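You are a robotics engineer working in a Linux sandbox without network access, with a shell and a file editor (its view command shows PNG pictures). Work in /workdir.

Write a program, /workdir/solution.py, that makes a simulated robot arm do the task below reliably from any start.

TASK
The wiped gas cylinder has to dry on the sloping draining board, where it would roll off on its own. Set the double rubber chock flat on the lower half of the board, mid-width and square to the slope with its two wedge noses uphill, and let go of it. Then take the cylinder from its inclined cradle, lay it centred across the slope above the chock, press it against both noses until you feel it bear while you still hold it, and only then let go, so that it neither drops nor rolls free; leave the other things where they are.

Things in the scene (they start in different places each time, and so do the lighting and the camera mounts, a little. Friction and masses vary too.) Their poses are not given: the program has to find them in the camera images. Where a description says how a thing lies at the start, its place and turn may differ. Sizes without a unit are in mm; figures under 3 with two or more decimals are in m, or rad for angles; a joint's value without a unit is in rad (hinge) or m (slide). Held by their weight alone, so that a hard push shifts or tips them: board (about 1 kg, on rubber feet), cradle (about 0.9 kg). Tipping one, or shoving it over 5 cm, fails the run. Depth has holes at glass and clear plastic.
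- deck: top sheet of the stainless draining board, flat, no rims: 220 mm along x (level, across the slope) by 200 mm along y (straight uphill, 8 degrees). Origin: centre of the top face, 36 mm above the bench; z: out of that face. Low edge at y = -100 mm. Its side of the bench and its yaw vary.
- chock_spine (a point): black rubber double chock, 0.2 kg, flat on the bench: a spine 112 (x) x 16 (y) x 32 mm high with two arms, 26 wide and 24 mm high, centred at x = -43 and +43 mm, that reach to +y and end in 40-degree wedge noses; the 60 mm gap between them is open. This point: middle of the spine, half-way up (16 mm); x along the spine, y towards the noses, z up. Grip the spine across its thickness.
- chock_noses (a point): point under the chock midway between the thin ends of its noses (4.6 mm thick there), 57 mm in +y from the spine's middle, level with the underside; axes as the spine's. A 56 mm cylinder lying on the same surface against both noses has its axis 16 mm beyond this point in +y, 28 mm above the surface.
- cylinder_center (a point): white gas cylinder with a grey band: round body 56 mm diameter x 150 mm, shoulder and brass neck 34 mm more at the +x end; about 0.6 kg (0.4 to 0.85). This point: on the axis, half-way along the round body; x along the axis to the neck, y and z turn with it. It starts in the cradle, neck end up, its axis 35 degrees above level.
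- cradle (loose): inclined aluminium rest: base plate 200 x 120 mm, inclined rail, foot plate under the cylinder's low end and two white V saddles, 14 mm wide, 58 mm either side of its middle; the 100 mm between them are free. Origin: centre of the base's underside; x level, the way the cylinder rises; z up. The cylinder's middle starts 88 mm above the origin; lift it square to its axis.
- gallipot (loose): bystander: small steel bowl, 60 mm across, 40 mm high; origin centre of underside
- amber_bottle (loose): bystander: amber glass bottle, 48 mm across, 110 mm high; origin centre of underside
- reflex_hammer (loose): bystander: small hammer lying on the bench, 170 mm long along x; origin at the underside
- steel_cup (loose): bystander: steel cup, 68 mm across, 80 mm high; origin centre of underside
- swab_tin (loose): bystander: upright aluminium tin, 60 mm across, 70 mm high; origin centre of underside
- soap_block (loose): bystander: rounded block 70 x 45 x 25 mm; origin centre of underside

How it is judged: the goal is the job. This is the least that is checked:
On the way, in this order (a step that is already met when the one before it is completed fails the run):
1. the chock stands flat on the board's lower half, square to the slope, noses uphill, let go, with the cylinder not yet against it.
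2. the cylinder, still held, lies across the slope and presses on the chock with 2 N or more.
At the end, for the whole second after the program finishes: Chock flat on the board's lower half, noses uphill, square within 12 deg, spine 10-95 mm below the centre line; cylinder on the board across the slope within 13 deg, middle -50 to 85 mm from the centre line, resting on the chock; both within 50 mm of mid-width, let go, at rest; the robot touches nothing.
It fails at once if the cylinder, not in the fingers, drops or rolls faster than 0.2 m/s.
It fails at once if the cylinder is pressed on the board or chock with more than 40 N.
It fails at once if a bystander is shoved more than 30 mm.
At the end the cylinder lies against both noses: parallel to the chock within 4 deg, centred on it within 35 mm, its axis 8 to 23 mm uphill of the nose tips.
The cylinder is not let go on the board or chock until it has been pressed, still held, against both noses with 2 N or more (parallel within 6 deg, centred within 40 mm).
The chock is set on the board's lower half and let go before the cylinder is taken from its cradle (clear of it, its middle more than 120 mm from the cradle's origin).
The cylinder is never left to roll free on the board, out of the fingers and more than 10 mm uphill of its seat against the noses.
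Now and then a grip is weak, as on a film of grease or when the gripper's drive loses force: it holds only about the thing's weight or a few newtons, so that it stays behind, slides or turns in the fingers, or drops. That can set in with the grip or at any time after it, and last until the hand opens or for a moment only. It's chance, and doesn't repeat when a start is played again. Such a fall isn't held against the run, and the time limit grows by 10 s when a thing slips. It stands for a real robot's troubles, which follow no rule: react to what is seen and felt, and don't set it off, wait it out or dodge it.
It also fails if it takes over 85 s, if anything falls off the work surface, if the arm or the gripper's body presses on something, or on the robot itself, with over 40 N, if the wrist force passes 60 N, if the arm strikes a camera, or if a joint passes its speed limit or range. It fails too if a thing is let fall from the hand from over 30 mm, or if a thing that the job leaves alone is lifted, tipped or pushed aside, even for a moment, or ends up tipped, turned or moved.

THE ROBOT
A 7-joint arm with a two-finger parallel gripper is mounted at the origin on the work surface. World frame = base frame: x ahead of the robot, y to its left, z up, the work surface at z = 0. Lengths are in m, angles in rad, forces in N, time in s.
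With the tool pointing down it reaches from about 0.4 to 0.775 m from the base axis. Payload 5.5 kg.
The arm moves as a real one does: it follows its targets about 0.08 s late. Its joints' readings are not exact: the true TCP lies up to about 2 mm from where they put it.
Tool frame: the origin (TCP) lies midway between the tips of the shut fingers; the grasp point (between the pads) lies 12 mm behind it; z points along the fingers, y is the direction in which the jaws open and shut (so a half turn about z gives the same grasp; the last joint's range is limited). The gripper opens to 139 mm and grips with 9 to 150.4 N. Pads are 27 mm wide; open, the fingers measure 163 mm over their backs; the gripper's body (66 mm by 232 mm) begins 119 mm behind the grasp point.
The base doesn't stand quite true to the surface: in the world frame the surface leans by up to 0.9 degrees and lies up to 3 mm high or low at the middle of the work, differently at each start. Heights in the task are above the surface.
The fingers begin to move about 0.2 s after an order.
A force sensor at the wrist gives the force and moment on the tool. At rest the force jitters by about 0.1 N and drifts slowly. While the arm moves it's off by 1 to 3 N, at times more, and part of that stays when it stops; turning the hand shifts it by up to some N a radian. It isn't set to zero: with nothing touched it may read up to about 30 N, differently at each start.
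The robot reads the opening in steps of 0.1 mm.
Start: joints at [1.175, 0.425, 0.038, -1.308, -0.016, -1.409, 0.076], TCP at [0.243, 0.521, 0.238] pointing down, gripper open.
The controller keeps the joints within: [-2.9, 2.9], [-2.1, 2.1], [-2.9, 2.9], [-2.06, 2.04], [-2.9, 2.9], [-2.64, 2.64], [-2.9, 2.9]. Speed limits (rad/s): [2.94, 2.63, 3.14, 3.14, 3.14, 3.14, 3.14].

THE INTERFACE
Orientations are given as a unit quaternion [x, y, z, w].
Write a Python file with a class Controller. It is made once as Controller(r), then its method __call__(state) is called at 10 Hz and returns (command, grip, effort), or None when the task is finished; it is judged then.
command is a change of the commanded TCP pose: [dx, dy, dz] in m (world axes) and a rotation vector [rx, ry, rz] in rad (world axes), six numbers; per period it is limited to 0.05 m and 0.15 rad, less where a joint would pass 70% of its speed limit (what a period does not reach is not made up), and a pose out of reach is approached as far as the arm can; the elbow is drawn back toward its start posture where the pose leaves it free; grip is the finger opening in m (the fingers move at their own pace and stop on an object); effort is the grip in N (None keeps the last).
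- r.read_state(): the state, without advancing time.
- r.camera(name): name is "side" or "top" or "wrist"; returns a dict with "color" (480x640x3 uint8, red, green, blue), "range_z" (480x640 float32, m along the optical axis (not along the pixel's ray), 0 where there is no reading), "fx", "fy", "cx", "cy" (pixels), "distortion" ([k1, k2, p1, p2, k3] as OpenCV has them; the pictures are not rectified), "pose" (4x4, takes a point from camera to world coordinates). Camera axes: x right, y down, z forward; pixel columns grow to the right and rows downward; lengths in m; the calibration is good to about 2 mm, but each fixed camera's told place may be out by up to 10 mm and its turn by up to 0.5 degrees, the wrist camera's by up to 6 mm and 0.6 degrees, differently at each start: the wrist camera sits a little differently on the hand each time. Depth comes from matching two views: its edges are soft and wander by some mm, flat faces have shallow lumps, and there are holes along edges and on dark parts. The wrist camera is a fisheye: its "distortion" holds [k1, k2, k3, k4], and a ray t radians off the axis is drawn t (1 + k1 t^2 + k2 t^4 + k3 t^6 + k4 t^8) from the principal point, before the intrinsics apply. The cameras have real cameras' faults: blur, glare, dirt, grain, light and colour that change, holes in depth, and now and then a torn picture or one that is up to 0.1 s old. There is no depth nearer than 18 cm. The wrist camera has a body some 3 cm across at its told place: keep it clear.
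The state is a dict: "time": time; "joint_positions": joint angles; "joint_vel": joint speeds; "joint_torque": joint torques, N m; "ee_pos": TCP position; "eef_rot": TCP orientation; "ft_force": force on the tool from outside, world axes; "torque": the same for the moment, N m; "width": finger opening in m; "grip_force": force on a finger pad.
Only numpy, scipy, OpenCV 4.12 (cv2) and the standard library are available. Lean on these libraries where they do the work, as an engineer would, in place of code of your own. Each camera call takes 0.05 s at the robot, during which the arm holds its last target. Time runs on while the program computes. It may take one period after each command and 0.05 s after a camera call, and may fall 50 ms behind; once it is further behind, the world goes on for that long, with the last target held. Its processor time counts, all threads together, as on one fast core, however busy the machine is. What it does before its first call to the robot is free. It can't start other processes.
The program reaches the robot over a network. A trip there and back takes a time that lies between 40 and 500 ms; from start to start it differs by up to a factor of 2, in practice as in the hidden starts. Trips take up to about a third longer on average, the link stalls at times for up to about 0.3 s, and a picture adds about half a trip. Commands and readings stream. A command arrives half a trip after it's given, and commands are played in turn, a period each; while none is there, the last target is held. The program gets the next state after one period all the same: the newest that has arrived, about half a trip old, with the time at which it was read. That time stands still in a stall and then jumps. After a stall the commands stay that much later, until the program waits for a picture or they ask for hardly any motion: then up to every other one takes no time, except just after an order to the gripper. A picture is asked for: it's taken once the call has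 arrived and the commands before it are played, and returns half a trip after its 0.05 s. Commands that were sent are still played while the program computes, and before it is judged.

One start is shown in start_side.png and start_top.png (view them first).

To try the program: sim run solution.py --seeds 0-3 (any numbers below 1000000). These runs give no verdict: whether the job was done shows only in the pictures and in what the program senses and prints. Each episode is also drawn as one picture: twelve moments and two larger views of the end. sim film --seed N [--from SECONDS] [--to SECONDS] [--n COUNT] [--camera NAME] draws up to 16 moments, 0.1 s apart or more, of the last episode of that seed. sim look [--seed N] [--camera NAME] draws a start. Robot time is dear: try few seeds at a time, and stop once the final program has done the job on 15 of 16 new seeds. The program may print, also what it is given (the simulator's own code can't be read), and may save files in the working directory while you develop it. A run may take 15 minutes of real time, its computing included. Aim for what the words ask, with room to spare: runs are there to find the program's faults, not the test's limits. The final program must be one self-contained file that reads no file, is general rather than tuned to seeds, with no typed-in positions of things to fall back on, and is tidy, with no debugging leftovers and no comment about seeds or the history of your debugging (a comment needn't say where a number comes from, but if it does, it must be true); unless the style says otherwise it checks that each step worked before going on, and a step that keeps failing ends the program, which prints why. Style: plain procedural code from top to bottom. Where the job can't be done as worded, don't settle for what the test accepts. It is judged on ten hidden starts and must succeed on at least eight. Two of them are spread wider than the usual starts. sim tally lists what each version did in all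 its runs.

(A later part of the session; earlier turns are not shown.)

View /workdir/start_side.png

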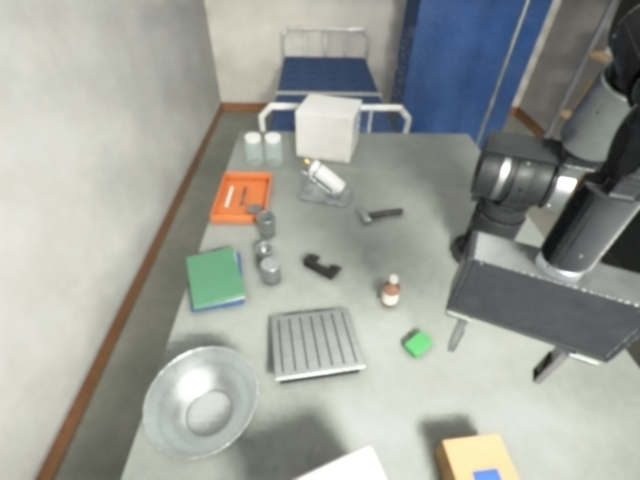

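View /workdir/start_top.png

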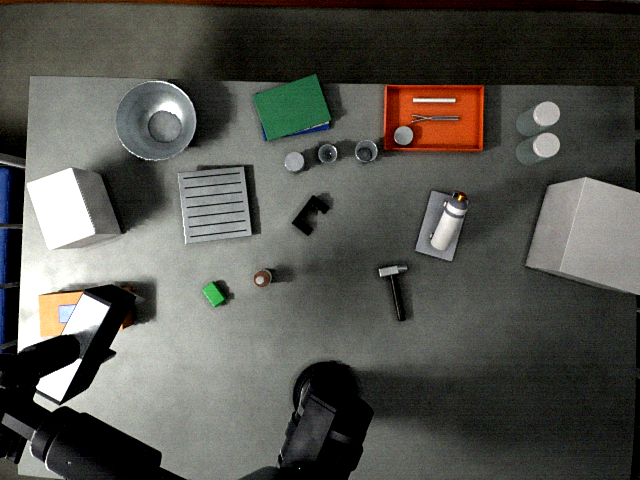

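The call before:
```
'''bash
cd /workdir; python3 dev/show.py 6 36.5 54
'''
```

```text
36.53 c    2.9   77.0   14.4 | m    2.9   77.2   15.5 | F    0.0    0.0    0.0 | T   0.00   0.00   0.00 | w 55.1 g 90
36.63 c    2.9   77.0   14.4 | m    2.9   77.2   14.5 | F   -0.3    0.2   -0.1 | T  -0.00   0.00   0.00 | w 55.1 g 90
## > touch_down
## > tare
36.73 c    2.9   77.0   14.4 | m    3.0   77.2   14.3 | F   -0.2    0.2    0.2 | T  -0.00  -0.01   0.00 | w 55.1 g 90
36.83 c    2.9   77.0   14.4 | m    3.0   77.1   14.1 | F   -0.1    0.1    0.2 | T   0.00  -0.01   0.00 | w 55.1 g 90
36.93 c    2.9   77.0   14.4 | m    2.9   77.0   14.0 | F   -0.4    0.3    0.3 | T   0.01  -0.00   0.00 | w 55.1 g 90
## > creep
37.03 c    2.9   77.0   14.2 | m    2.9   77.0   13.8 | F   -0.2    0.1    0.4 | T  -0.01  -0.01   0.01 | w 55.1 g 90
37.13 c    2.9   77.0   14.0 | m    2.9   77.0   13.9 | F   -0.3   -0.1    0.5 | T  -0.01  -0.00  -0.00 | w 55.1 g 90
37.23 c    2.9   77.0   13.8 | m    3.0   77.2   14.2 | F   -0.2    0.0    0.3 | T   0.01  -0.02  -0.00 | w 55.1 g 90
37.33 c    2.9   77.0   13.6 | m    3.1   77.3   14.2 | F   -0.2    0.0    0.3 | T   0.00  -0.01  -0.00 | w 55.1 g 90
37.43 c    2.9   77.0   13.4 | m    3.1   77.3   14.0 | F   -0.0   -0.2    0.3 | T  -0.00   0.00  -0.00 | w 55.1 g 90
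37.53 c    2.9   77.0   13.2 | m    3.1   77.3   13.8 | F   -0.2    0.0    0.2 | T  -0.00   0.00   0.00 | w 55.1 g 90
37.63 c    2.9   77.0   13.0 | m    3.1   77.3   13.6 | F   -0.3    0.1    0.4 | T  -0.01   0.00  -0.00 | w 55.1 g 90
37.73 c    2.9   77.0   12.8 | m    3.1   77.3   13.5 | F   -0.1    0.1    0.3 | T  -0.01  -0.00   0.00 | w 55.1 g 90
37.83 c    2.9   77.0   12.6 | m    3.1   77.3   13.3 | F   -0.1   -0.1    0.2 | T  -0.00  -0.00   0.00 | w 55.1 g 90
37.93 c    2.9   77.0   12.4 | m    3.1   77.3   13.1 | F   -0.4    0.2    0.2 | T  -0.00  -0.00  -0.00 | w 55.1 g 90
38.03 c    2.9   77.0   12.2 | m    3.2   77.4   13.0 | F   -0.3    0.2    0.4 | T  -0.00  -0.00   0.00 | w 55.1 g 90
38.13 c    2.9   77.0   12.0 | m    3.2   77.4   12.8 | F   -0.3    0.2    0.4 | T  -0.00   0.01  -0.00 | w 55.1 g 90
38.23 c    2.9   77.0   11.8 | m    3.2   77.4   12.7 | F   -0.2    0.1    0.3 | T  -0.00  -0.00   0.00 | w 55.1 g 90
38.33 c    2.9   77.0   11.6 | m    3.2   77.4   12.5 | F   -0.2   -0.0    0.3 | T  -0.01   0.00   0.00 | w 55.1 g 90
38.43 c    2.9   77.0   11.4 | m    3.2   77.4   12.4 | F   -0.3   -0.1    0.5 | T  -0.01   0.00  -0.01 | w 55.1 g 90
38.53 c    2.9   77.0   11.2 | m    3.2   77.5   12.2 | F   -0.3    0.1    0.7 | T  -0.02   0.03  -0.00 | w 55.1 g 90
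38.63 c    2.9   77.0   11.0 | m    3.3   77.4   12.1 | F   -0.3   -0.1    1.5 | T  -0.05   0.07   0.01 | w 55.1 g 90
38.73 c    2.9   77.0   10.8 | m    3.3   77.5   12.0 | F   -0.1   -0.3    2.0 | T  -0.08   0.13   0.02 | w 55.1 g 90
38.83 c    2.9   77.0   11.4 | m    3.4   77.5   11.9 | F   -0.2   -0.4    2.9 | T  -0.12   0.18   0.02 | w 55.1 g 90
## > press_cylinder
38.93 c    2.9   77.0   11.6 | m    3.4   77.5   11.7 | F    0.1   -0.1    4.0 | T  -0.11   0.19   0.02 | w 55.1 g 90
39.03 c    2.9   77.0   12.2 | m    3.4   77.5   11.7 | F   -0.9   -0.4    5.6 | T  -0.17   0.43   0.02 | w 55.1 g 90
39.13 c    2.9   77.0   12.9 | m    3.5   77.5   11.6 | F   -1.7   -0.5    7.2 | T  -0.22   0.60   0.01 | w 55.1 g 90
39.23 c    2.9   77.0   13.4 | m    3.5   77.5   11.6 | F    0.7    1.2    7.4 | T   0.27   0.03  -0.02 | w 55.1 g 90
39.33 c    2.9   77.0   13.7 | m    2.9   77.0   11.7 | F    0.2    0.5    2.9 | T   0.06   0.07  -0.03 | w 55.1 g 90
39.43 c    2.9   77.0   13.7 | m    2.5   76.8   12.2 | F   -0.5    0.1    0.1 | T  -0.01   0.02  -0.01 | w 55.1 g 90
39.53 c    2.9   77.0   13.7 | m    2.5   76.8   12.9 | F   -0.2    0.2    0.4 | T   0.00   0.01  -0.01 | w 55.1 g 90
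39.63 c    2.9   77.0   13.7 | m    2.7   77.0   13.4 | F   -0.6    0.0    0.5 | T   0.00   0.01  -0.01 | w 55.1 g 90
## > tare
39.73 c    2.9   77.0   13.7 | m    2.9   77.2   13.6 | F   -0.5   -0.0    0.2 | T  -0.00  -0.00  -0.00 | w 55.1 g 90
39.83 c    2.9   77.0   13.7 | m    3.0   77.2   13.7 | F   -0.5    0.0    0.4 | T  -0.01   0.00  -0.01 | w 55.1 g 90
39.93 c    2.9   77.0   13.7 | m    3.0   77.2   13.8 | F   -0.4    0.1    0.2 | T  -0.00   0.01  -0.00 | w 55.1 g 90
## > creep
40.03 c    2.9   76.5   13.7 | m    3.1   77.3   13.8 | F   -0.2   -0.0    0.3 | T  -0.00   0.00  -0.00 | w 55.1 g 90
40.13 c    2.9   76.0   13.7 | m    3.1   77.3   13.9 | F   -0.3    0.0    0.5 | T   0.00   0.01  -0.00 | w 55.1 g 90
40.23 c    2.9   75.5   13.7 | m    3.3   77.3   14.1 | F   -0.3    0.1    0.4 | T   0.01   0.02  -0.01 | w 55.1 g 90
40.33 c    2.9   75.0   13.7 | m    3.5   76.8   14.3 | F   -0.4    0.0    0.4 | T   0.02  -0.02  -0.01 | w 55.1 g 90
40.43 c    2.9   74.5   13.7 | m    3.1   76.0   14.2 | F   -0.5    0.1    0.5 | T  -0.00   0.00  -0.01 | w 55.1 g 90
40.53 c    2.9   74.0   13.7 | m    2.9   75.2   14.1 | F   -0.3   -0.1    0.3 | T  -0.01   0.01  -0.01 | w 55.1 g 90
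40.63 c    2.9   73.5   13.7 | m    3.0   74.8   14.0 | F   -0.1    0.4    0.3 | T   0.00   0.00  -0.01 | w 55.1 g 90
40.73 c    2.9   73.0   13.7 | m    3.0   74.3   13.9 | F   -0.5    0.2    0.2 | T  -0.00  -0.00  -0.00 | w 55.1 g 90
40.83 c    2.9   72.5   13.7 | m    3.1   73.8   13.9 | F   -0.3    0.1    0.2 | T   0.02  -0.01  -0.01 | w 55.1 g 90
40.93 c    2.9   72.0   13.7 | m    3.1   73.3   13.9 | F   -0.3    0.2    0.2 | T   0.01   0.01  -0.01 | w 55.1 g 90
41.03 c    2.9   71.5   13.7 | m    3.2   72.8   13.9 | F   -0.1    0.3   -0.1 | T   0.01  -0.00  -0.00 | w 55.1 g 90
41.13 c    2.9   71.0   13.7 | m    3.2   72.3   13.9 | F   -0.2    0.2   -0.1 | T   0.01   0.00  -0.01 | w 55.1 g 90
41.23 c    2.9   70.5   13.7 | m    3.2   71.8   13.9 | F   -0.1    0.1    0.0 | T   0.00   0.00  -0.01 | w 55.1 g 90
41.33 c    2.9   70.5   13.6 | m    3.3   71.3   13.9 | F   -0.2    1.1    0.5 | T   0.23   0.03  -0.05 | w 55.1 g 90
41.43 c    2.9   70.5   13.5 | m    3.2   71.1   14.0 | F   -0.4    1.0    0.9 | T   0.26   0.05  -0.05 | w 55.1 g 90
41.53 c    2.9   70.5   13.4 | m    3.2   70.9   13.9 | F   -0.4    1.0    0.8 | T   0.28   0.09  -0.06 | w 55.1 g 90
41.63 c    2.9   70.5   13.4 | m    3.2   70.9   13.9 | F   -0.4    0.8    1.1 | T   0.15   0.05  -0.03 | w 55.1 g 90
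41.73 c    2.9   70.5   13.3 | m    3.2   70.9   13.9 | F   -0.2    0.7    1.5 | T   0.11   0.05  -0.03 | w 55.1 g 90
41.83 c    2.9   70.5   13.2 | m    3.2   70.9   13.8 | F   -0.1    0.4    1.9 | T   0.06   0.04  -0.01 | w 55.1 g 90
41.93 c    2.9   70.5   13.2 | m    3.2   70.9   13.8 | F   -0.3    0.6    1.9 | T   0.07   0.04  -0.02 | w 55.1 g 90
42.03 c    2.9   70.5   13.1 | m    3.2   71.0   13.7 | F   -0.1    0.5    1.9 | T   0.08   0.03  -0.03 | w 55.1 g 90
42.13 c    2.9   70.5   13.0 | m    3.2   71.1   13.7 | F   -0.1    0.5    2.0 | T   0.09   0.02  -0.02 | w 55.1 g 90
42.23 c    2.9   70.5   13.0 | m    3.1   71.1   13.7 | F   -0.1    0.7    2.1 | T   0.09   0.01  -0.02 | w 55.1 g 90
42.33 c    2.9   70.5   12.9 | m    3.1   71.1   13.6 | F   -0.1    0.7    2.2 | T   0.12   0.04  -0.03 | w 55.1 g 90
42.43 c    2.9   70.5   12.8 | m    3.2   71.1   13.6 | F   -0.2    0.8    2.4 | T   0.14   0.09  -0.04 | w 55.1 g 90
42.53 c    2.9   70.5   12.8 | m    3.2   71.1   13.5 | F   -0.4    0.9    2.7 | T   0.18   0.14  -0.05 | w 55.1 g 90
42.63 c    2.9   70.5   12.7 | m    3.2   71.1   13.5 | F   -0.4    1.0    2.9 | T   0.21   0.19  -0.06 | w 55.1 g 90
42.73 c    2.9   70.5   12.7 | m    3.2   71.1   13.5 | F   -0.3    1.2    3.5 | T   0.24   0.22  -0.06 | w 55.1 g 90
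42.83 c    2.9   70.5   12.7 | m    3.2   71.1   13.3 | F   -0.2    1.7    5.3 | T   0.33   0.27  -0.09 | w 55.1 g 90
42.93 c    2.9   70.5   12.7 | m    3.3   71.1   13.2 | F   -0.3    1.9    7.2 | T   0.41   0.32  -0.09 | w 55.1 g 90
43.03 c    2.9   70.5   12.7 | m    3.3   71.1   13.2 | F   -0.4    2.3    8.7 | T   0.45   0.38  -0.11 | w 55.1 g 90
## 43.1 the noses bear 7.6 N, -44 mm off the chock's middle
43.13 c    2.9   70.5   13.2 | m    3.3   71.1   13.1 | F   -0.7    2.3    9.4 | T   0.45   0.43  -0.11 | w 55.1 g 90
43.23 c    2.9   70.5   13.7 | m    3.3   71.1   13.1 | F   -0.9    2.4    9.9 | T   0.46   0.48  -0.12 | w 55.1 g 90
43.33 c    2.9   70.5   13.7 | m    3.3   71.1   13.1 | F   -1.2    2.4   10.2 | T   0.50   0.59  -0.11 | w 55.1 g 90
43.43 c    2.9   70.5   13.7 | m    3.3   71.1   13.1 | F   -1.5    2.8   10.3 | T   0.58   0.67  -0.11 | w 55.1 g 90
43.53 c    2.9   70.5   13.7 | m    3.3   71.0   13.1 | F   -0.1    4.0   10.1 | T   0.95   0.27  -0.11 | w 55.1 g 90
## > tare
43.59 c    2.9   70.5   13.7 | m    3.3   71.0   13.1 | F    0.6    4.7   10.1 | T   1.11   0.09  -0.11 | w 55.1 g 90
43.59 c    2.9   70.5   13.7 | m    3.3   71.0   13.1 | F    0.6    4.7   10.1 | T   1.11   0.09  -0.11 | w 55.1 g 90
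43.83 c    2.9   70.5   13.7 | m    3.1   70.8   13.3 | F    1.9    4.9    6.6 | T   1.15  -0.31  -0.13 | w 55.1 g 90
## > creep
43.93 c    2.9   70.0   13.7 | m    2.9   70.5   13.4 | F    0.8    3.2    4.0 | T   0.82  -0.13  -0.09 | w 55.1 g 90
44.03 c    2.9   69.5   13.7 | m    2.8   70.4   13.5 | F    0.3    2.4    2.6 | T   0.62  -0.01  -0.08 | w 55.1 g 90
44.13 c    2.9   69.0   13.7 | m    2.8   70.2   13.6 | F   -0.6    2.3    1.9 | T   0.53   0.14  -0.06 | w 55.1 g 90
44.23 c    2.9   68.5   13.7 | m    2.7   69.5   13.7 | F    0.1    1.5    0.7 | T   0.37  -0.01  -0.01 | w 55.1 g 90
44.33 c    2.9   68.0   13.7 | m    2.6   68.9   13.8 | F   -0.3    1.4    0.3 | T   0.35  -0.05   0.00 | w 55.1 g 90
44.43 c    2.9   67.5   13.7 | m    2.6   68.4   13.8 | F   -0.7    1.8    0.8 | T   0.38   0.13  -0.03 | w 55.1 g 90
44.53 c    2.9   67.0   13.7 | m    2.7   68.2   13.8 | F   -0.9    1.8    1.4 | T   0.44   0.23  -0.05 | w 55.1 g 90
44.63 c    2.9   66.5   13.7 | m    2.7   68.1   13.8 | F   -0.9    2.0    1.5 | T   0.46   0.20  -0.05 | w 55.1 g 90
44.73 c    2.9   66.0   13.7 | m    2.8   67.8   13.8 | F   -0.5    2.1    1.4 | T   0.49   0.16  -0.04 | w 55.1 g 90
44.83 c    2.9   65.5   13.7 | m    2.9   67.4   13.8 | F   -0.4    2.0    1.5 | T   0.52   0.13  -0.02 | w 55.1 g 90
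44.93 c    2.9   65.0   13.7 | m    3.0   66.7   13.9 | F   -0.6    1.5    1.1 | T   0.42   0.09  -0.01 | w 55.1 g 90
45.03 c    2.9   64.5   13.7 | m    3.0   66.0   13.9 | F   -0.4    1.6    1.1 | T   0.42   0.08  -0.02 | w 55.1 g 90
45.13 c    2.9   64.0   13.7 | m    3.1   65.5   13.9 | F   -0.1    1.7    1.1 | T   0.42   0.06  -0.01 | w 55.1 g 90
45.23 c    2.9   63.5   13.7 | m    3.1   65.0   13.9 | F    0.0    1.7    1.1 | T   0.41   0.03  -0.01 | w 55.1 g 90
45.33 c    2.9   63.0   13.7 | m    3.1   64.5   13.9 | F   -0.4    1.7    1.0 | T   0.40   0.03   0.00 | w 55.1 g 90
45.43 c    2.9   62.5   13.7 | m    3.1   64.0   13.9 | F   -0.0    1.7    0.7 | T   0.39   0.01  -0.01 | w 55.1 g 90
45.53 c    2.9   62.0   13.7 | m    3.1   63.5   13.9 | F   -0.1    1.8    1.1 | T   0.39   0.01  -0.01 | w 55.1 g 90
45.63 c    2.9   61.5   13.7 | m    3.1   63.0   13.9 | F    0.0    1.9    0.8 | T   0.39   0.01  -0.01 | w 55.1 g 90
45.73 c    2.9   61.0   13.7 | m    3.1   62.5   13.9 | F   -0.3    1.9    1.2 | T   0.38   0.01  -0.01 | w 55.1 g 90
45.83 c    2.9   60.5   13.7 | m    3.1   62.0   13.9 | F   -0.3    1.6    1.0 | T   0.38   0.01   0.00 | w 55.1 g 90
45.93 c    2.9   60.0   13.7 | m    3.1   61.5   13.9 | F    0.1    1.7    0.6 | T   0.38  -0.00  -0.01 | w 55.1 g 90
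46.03 c    2.9   59.5   13.7 | m    3.1   61.0   13.9 | F   -0.2    1.5    0.7 | T   0.37   0.00  -0.00 | w 55.1 g 90
46.13 c    2.9   59.0   13.7 | m    3.1   60.5   13.9 | F   -0.4    1.9    0.9 | T   0.37   0.01  -0.01 | w 55.1 g 90
46.23 c    2.9   58.5   13.7 | m    3.1   60.0   13.9 | F   -0.1    1.3    0.7 | T   0.37   0.01  -0.01 | w 55.1 g 90
46.33 c    2.9   58.0   13.7 | m    3.1   59.5   13.9 | F   -0.4    1.4    0.6 | T   0.36   0.01  -0.00 | w 55.1 g 90
46.43 c    2.9   57.5   13.7 | m    3.1   59.0   13.9 | F   -0.2    1.3    0.7 | T   0.36   0.00  -0.01 | w 55.1 g 90
46.53 c    2.9   57.0   13.7 | m    3.1   58.5   13.9 | F   -0.3    1.4    0.6 | T   0.37   0.00  -0.01 | w 55.1 g 90
46.63 c    2.9   56.5   13.7 | m    3.1   58.0   13.9 | F   -0.4    1.5    0.7 | T   0.36   0.00  -0.01 | w 55.1 g 90
46.73 c    2.9   56.5   13.6 | m    3.1   57.5   13.9 | F   -0.4    1.4    0.4 | T   0.35   0.00  -0.01 | w 55.1 g 90
46.83 c    2.9   56.5   13.5 | m    3.1   57.0   13.9 | F   -0.1    1.3    0.6 | T   0.35   0.01  -0.01 | w 55.1 g 90
46.93 c    2.9   56.5   13.4 | m    3.1   56.7   13.9 | F   -0.6    1.4    1.0 | T   0.33   0.07  -0.01 | w 55.1 g 90
47.03 c    2.9   56.5   13.3 | m    3.1   56.7   13.9 | F   -1.0    1.0    1.6 | T   0.25   0.17  -0.02 | w 55.1 g 90
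47.13 c    2.9   56.5   13.2 | m    3.1   56.7   13.9 | F   -1.4    1.0    2.3 | T   0.21   0.30  -0.03 | w 55.1 g 90
47.23 c    2.9   56.5   13.1 | m    3.2   56.8   13.8 | F   -1.3    0.9    2.8 | T   0.16   0.29  -0.02 | w 55.1 g 90
47.33 c    2.9   56.5   13.0 | m    3.3   56.8   13.8 | F   -1.1    0.8    1.7 | T   0.14   0.23  -0.02 | w 55.1 g 90
47.43 c    2.9   56.5   12.9 | m    3.3   56.9   13.8 | F   -0.9    0.8    1.6 | T   0.14   0.24  -0.02 | w 55.1 g 90
47.53 c    2.9   56.5   12.8 | m    3.4   56.9   13.8 | F   -1.3    1.2    1.4 | T   0.21   0.29  -0.02 | w 55.1 g 90
47.63 c    2.9   56.5   12.7 | m    3.4   56.9   13.8 | F   -1.2    0.9    1.8 | T   0.19   0.29  -0.02 | w 55.1 g 90
47.73 c    2.9   56.5   12.6 | m    3.5   56.9   13.7 | F   -1.7    1.3    5.5 | T   0.28   0.44  -0.05 | w 55.1 g 90
47.83 c    2.9   56.5   12.6 | m    3.5   56.9   13.6 | F   -2.7    2.5   12.4 | T   0.45   0.72  -0.05 | w 55.1 g 90
47.93 c    2.9   56.5   12.6 | m    3.5   56.9   13.5 | F   -3.2    2.7   16.3 | T   0.43   0.85  -0.05 | w 55.1 g 90
48.03 c    2.9   56.5   12.6 | m    3.5   56.9   13.5 | F   -3.4    2.6   16.9 | T   0.43   0.88  -0.05 | w 55.1 g 90
## 48.1 the noses bear 9.9 N, 36 mm off the chock's middle
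48.13 c    2.9   56.5   13.1 | m    3.5   56.9   13.5 | F   -3.3    2.6   17.0 | T   0.42   0.87  -0.04 | w 55.1 g 90
48.23 c    2.9   56.5   13.7 | m    3.5   56.9   13.5 | F   -3.4    2.6   17.0 | T   0.42   0.87  -0.05 | w 55.1 g 90
48.33 c    2.9   56.5   13.7 | m    3.5   56.9   13.5 | F   -3.5    3.2   16.7 | T   0.57   0.92  -0.04 | w 55.1 g 90
48.43 c    2.9   56.5   13.7 | m    3.5   56.9   13.5 | F   -3.4    3.2   16.7 | T   0.60   0.90  -0.02 | w 55.1 g 90
48.53 c    2.9   56.5   13.7 | m    3.5   56.9   13.5 | F   -3.4    3.4   16.9 | T   0.60   0.92  -0.03 | w 55.1 g 90
## > tare
48.63 c    2.9   56.5   13.7 | m    3.5   56.9   13.5 | F   -3.6    3.4   16.7 | T   0.61   0.92  -0.02 | w 55.1 g 90
48.73 c    2.9   56.5   13.7 | m    3.5   56.9   13.5 | F   -3.7    3.3   16.7 | T   0.62   0.94  -0.04 | w 55.1 g 90
48.83 c    2.9   56.5   13.7 | m    3.5   56.9   13.5 | F   -3.7    3.3   16.8 | T   0.64   0.94  -0.03 | w 55.1 g 90
## > creep
48.93 c    2.9   56.0   13.7 | m    3.5   56.9   13.5 | F   -3.6    3.3   16.7 | T   0.64   0.96  -0.02 | w 55.1 g 90
49.03 c    2.9   55.5   13.7 | m    3.5   56.9   13.5 | F   -3.7    3.4   16.8 | T   0.66   0.97  -0.03 | w 55.1 g 90
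49.13 c    2.9   55.0   13.7 | m    3.5   56.9   13.5 | F   -3.6    3.6   16.6 | T   0.67   0.90  -0.07 | w 55.1 g 90
49.23 c    2.9   54.5   13.7 | m    3.5   56.9   13.5 | F   -3.4    3.8   16.6 | T   0.73   0.85  -0.13 | w 55.1 g 90
49.33 c    2.9   54.5   13.6 | m    3.4   56.8   13.5 | F   -1.6    5.5   17.6 | T   1.26   0.42  -0.13 | w 55.1 g 90
49.43 c    2.9   54.5   13.5 | m    3.5   56.8   13.5 | F   -2.1    6.8   17.9 | T   1.60   0.52  -0.16 | w 55.1 g 90
49.53 c    2.9   54.5   13.4 | m    3.5   56.8   13.5 | F   -2.1    6.7   17.2 | T   1.62   0.50  -0.16 | w 55.1 g 90
49.63 c    2.9   54.5   13.4 | m    3.5   56.8   13.5 | F   -2.3    6.8   17.8 | T   1.60   0.58  -0.16 | w 55.1 g 90
49.73 c    2.9   54.5   13.3 | m    3.5   56.8   13.5 | F   -2.6    6.9   18.4 | T   1.61   0.65  -0.16 | w 55.1 g 90
49.83 c    2.9   54.5   13.3 | m    3.5   56.8   13.5 | F   -2.7    6.9   18.9 | T   1.61   0.72  -0.17 | w 55.1 g 90
49.93 c    2.9   54.5   13.2 | m    3.5   56.8   13.5 | F   -2.8    6.5   19.4 | T   1.50   0.71  -0.17 | w 55.1 g 90
50.03 c    2.9   54.5   13.2 | m    3.5   56.8   13.5 | F   -3.1    6.5   19.8 | T   1.50   0.77  -0.17 | w 55.1 g 90
50.13 c    2.9   54.5   13.1 | m    3.5   56.8   13.5 | F   -3.1    6.6   20.2 | T   1.51   0.82  -0.17 | w 55.1 g 90
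50.23 c    2.9   54.5   13.1 | m    3.5   56.8   13.5 | F   -3.4    6.6   20.5 | T   1.51   0.87  -0.17 | w 55.1 g 90
50.33 c    2.9   54.5   13.0 | m    3.5   56.8   13.5 | F   -3.4    6.6   20.8 | T   1.49   0.89  -0.16 | w 55.1 g 90
50.43 c    2.9   54.5   13.0 | m    3.5   56.8   13.5 | F   -3.6    6.8   20.9 | T   1.52   0.93  -0.14 | w 55.1 g 90
50.53 c    2.9   54.5   13.0 | m    3.5   56.8   13.5 | F   -3.7    6.8   21.3 | T   1.51   0.96  -0.16 | w 55.1 g 90
50.63 c    2.9   54.5   12.9 | m    3.5   56.8   13.5 | F   -3.9    6.7   21.5 | T   1.52   0.99  -0.15 | w 55.1 g 90
50.73 c    2.9   54.5   12.9 | m    3.5   56.8   13.5 | F   -3.9    6.7   21.6 | T   1.51   1.02  -0.15 | w 55.1 g 90
## 50.8 the noses bear 5.9 N, 1 mm off the chock's middle
50.83 c    2.9   54.6   12.8 | m    3.5   56.8   13.5 | F   -3.9    6.6   21.9 | T   1.51   1.03  -0.15 | w 55.1 g 90
50.93 c    2.9   54.7   12.7 | m    3.5   56.8   13.4 | F   -4.1    6.7   22.0 | T   1.51   1.06  -0.15 | w 55.1 g 90
51.03 c    2.9   54.8   12.6 | m    3.5   56.8   13.4 | F   -4.1    6.6   22.0 | T   1.48   1.12  -0.15 | w 55.1 g 90
51.13 c    2.9   54.9   12.5 | m    3.5   56.8   13.4 | F   -4.5    6.6   21.9 | T   1.44   1.19  -0.15 | w 55.1 g 90
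51.23 c    2.9   55.0   12.4 | m    3.5   56.9   13.4 | F   -4.6    6.4   21.9 | T   1.41   1.26  -0.15 | w 55.1 g 90
51.33 c    2.9   55.1   12.3 | m    3.5   56.9   13.4 | F   -5.0    6.3   21.9 | T   1.38   1.33  -0.15 | w 55.1 g 90
51.43 c    2.9   55.2   12.2 | m    3.5   56.9   13.4 | F   -5.3    6.1   21.9 | T   1.35   1.39  -0.16 | w 55.1 g 90
51.53 c    2.9   55.3   12.1 | m    3.5   56.9   13.4 | F   -5.4    6.1   22.0 | T   1.31   1.46  -0.16 | w 55.1 g 90
51.63 c    2.9   55.4   12.0 | m    3.5   56.9   13.4 | F   -5.7    6.0   21.9 | T   1.28   1.53  -0.17 | w 55.1 g 90
51.73 c    2.9   55.5   11.9 | m    3.5   56.9   13.4 | F   -5.9    5.8   21.9 | T   1.24   1.60  -0.17 | w 55.1 g 90
51.83 c    2.9   55.6   11.8 | m    3.5   56.9   13.4 | F   -6.2    5.6   21.9 | T   1.21   1.66  -0.14 | w 55.1 g 90
51.93 c    2.9   55.7   11.7 | m    3.5   56.9   13.4 | F   -6.6    6.4   24.8 | T   1.30   1.79  -0.14 | w 55.1 g 90
52.03 c    2.9   55.8   11.6 | m    3.5   56.9   13.3 | F   -6.9    6.3   27.4 | T   1.27   1.82  -0.13 | w 55.1 g 90
52.13 c    2.9   55.9   11.6 | m    3.5   56.9   13.3 | F   -6.3    5.6   28.5 | T   1.02   1.69  -0.11 | w 55.1 g 90
52.23 c    2.9   56.0   11.6 | m    3.5   57.0   13.3 | F   -6.1    5.3   29.8 | T   0.93   1.60  -0.09 | w 55.1 g 90
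52.33 c    2.9   56.1   11.6 | m    3.5   57.0   13.3 | F   -5.8    4.9   30.5 | T   0.83   1.51  -0.08 | w 55.1 g 90
52.43 c    2.9   56.2   11.6 | m    3.5   57.0   13.2 | F   -5.7    4.4   30.4 | T   0.66   1.50  -0.09 | w 55.1 g 90
52.53 c    2.9   56.3   11.6 | m    3.5   57.0   13.2 | F   -5.9    4.5   30.1 | T   0.72   1.57  -0.07 | w 55.1 g 90
52.63 c    2.9   56.4   11.6 | m    3.6   57.1   13.2 | F   -5.4    4.2   29.6 | T   0.62   1.45  -0.08 | w 55.1 g 90
52.73 c    2.9   56.5   11.6 | m    3.6   57.2   13.1 | F   -5.4    3.7   28.7 | T   0.63   1.39  -0.04 | w 55.1 g 90
52.83 c    2.9   56.6   11.5 | m    3.6   57.2   13.1 | F   -4.9    3.8   27.4 | T   0.67   1.22  -0.02 | w 55.1 g 90
52.93 c    2.9   56.7   11.5 | m    3.6   57.3   13.0 | F   -4.5    3.8   27.6 | T   0.52   1.16  -0.04 | w 55.1 g 90
## > set_fingers
53.03 c    2.9   56.7   11.5 | m    3.6   57.4   13.0 | F   -4.3    3.7   27.4 | T   0.51   1.14  -0.05 | w 55.1 g 90
53.13 c    2.9   56.7   11.5 | m    3.6   57.4   12.9 | F   -4.5    3.8   27.4 | T   0.47   1.18  -0.05 | w 55.1 g 90
53.23 c    2.9   56.7   11.5 | m    3.6   57.4   12.9 | F   -4.7    3.8   27.4 | T   0.49   1.17  -0.05 | w 55.1 g 90
53.33 c    2.9   56.7   11.5 | m    3.7   57.4   12.8 | F   -1.3   -0.2    6.1 | T   0.15   0.13  -0.01 | w 58.5 g 0
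53.43 c    2.9   56.7   11.5 | m    3.8   57.1   12.3 | F   -0.5    1.1    7.6 | T   0.24   0.04  -0.01 | w 74.7 g 0
53.53 c    2.9   56.7   11.5 | m    3.7   56.9   11.9 | F   -0.4    1.2    8.2 | T   0.27   0.00  -0.01 | w 77.5 g 0
## > travel
53.63 c    2.9   57.3   15.7 | m    3.7   56.9   11.8 | F   -0.3    1.6    8.3 | T   0.28   0.01   0.00 | w 77.9 g 0
53.73 c    2.8   58.9   27.2 | m    3.6   57.0   11.8 | F   -0.2    1.3    8.3 | T   0.29   0.02  -0.01 | w 77.9 g 0
53.83 c    2.6   61.3   44.2 | m    2.5   56.3   12.6 | F   -0.8    0.4    6.2 | T   0.27  -0.01  -0.01 | w 77.9 g 0
53.93 c    2.4   64.2   64.8 | m    1.5   56.7   20.2 | F   -1.5    1.4    5.2 | T   0.26  -0.01  -0.01 | w 77.9 g 0
```

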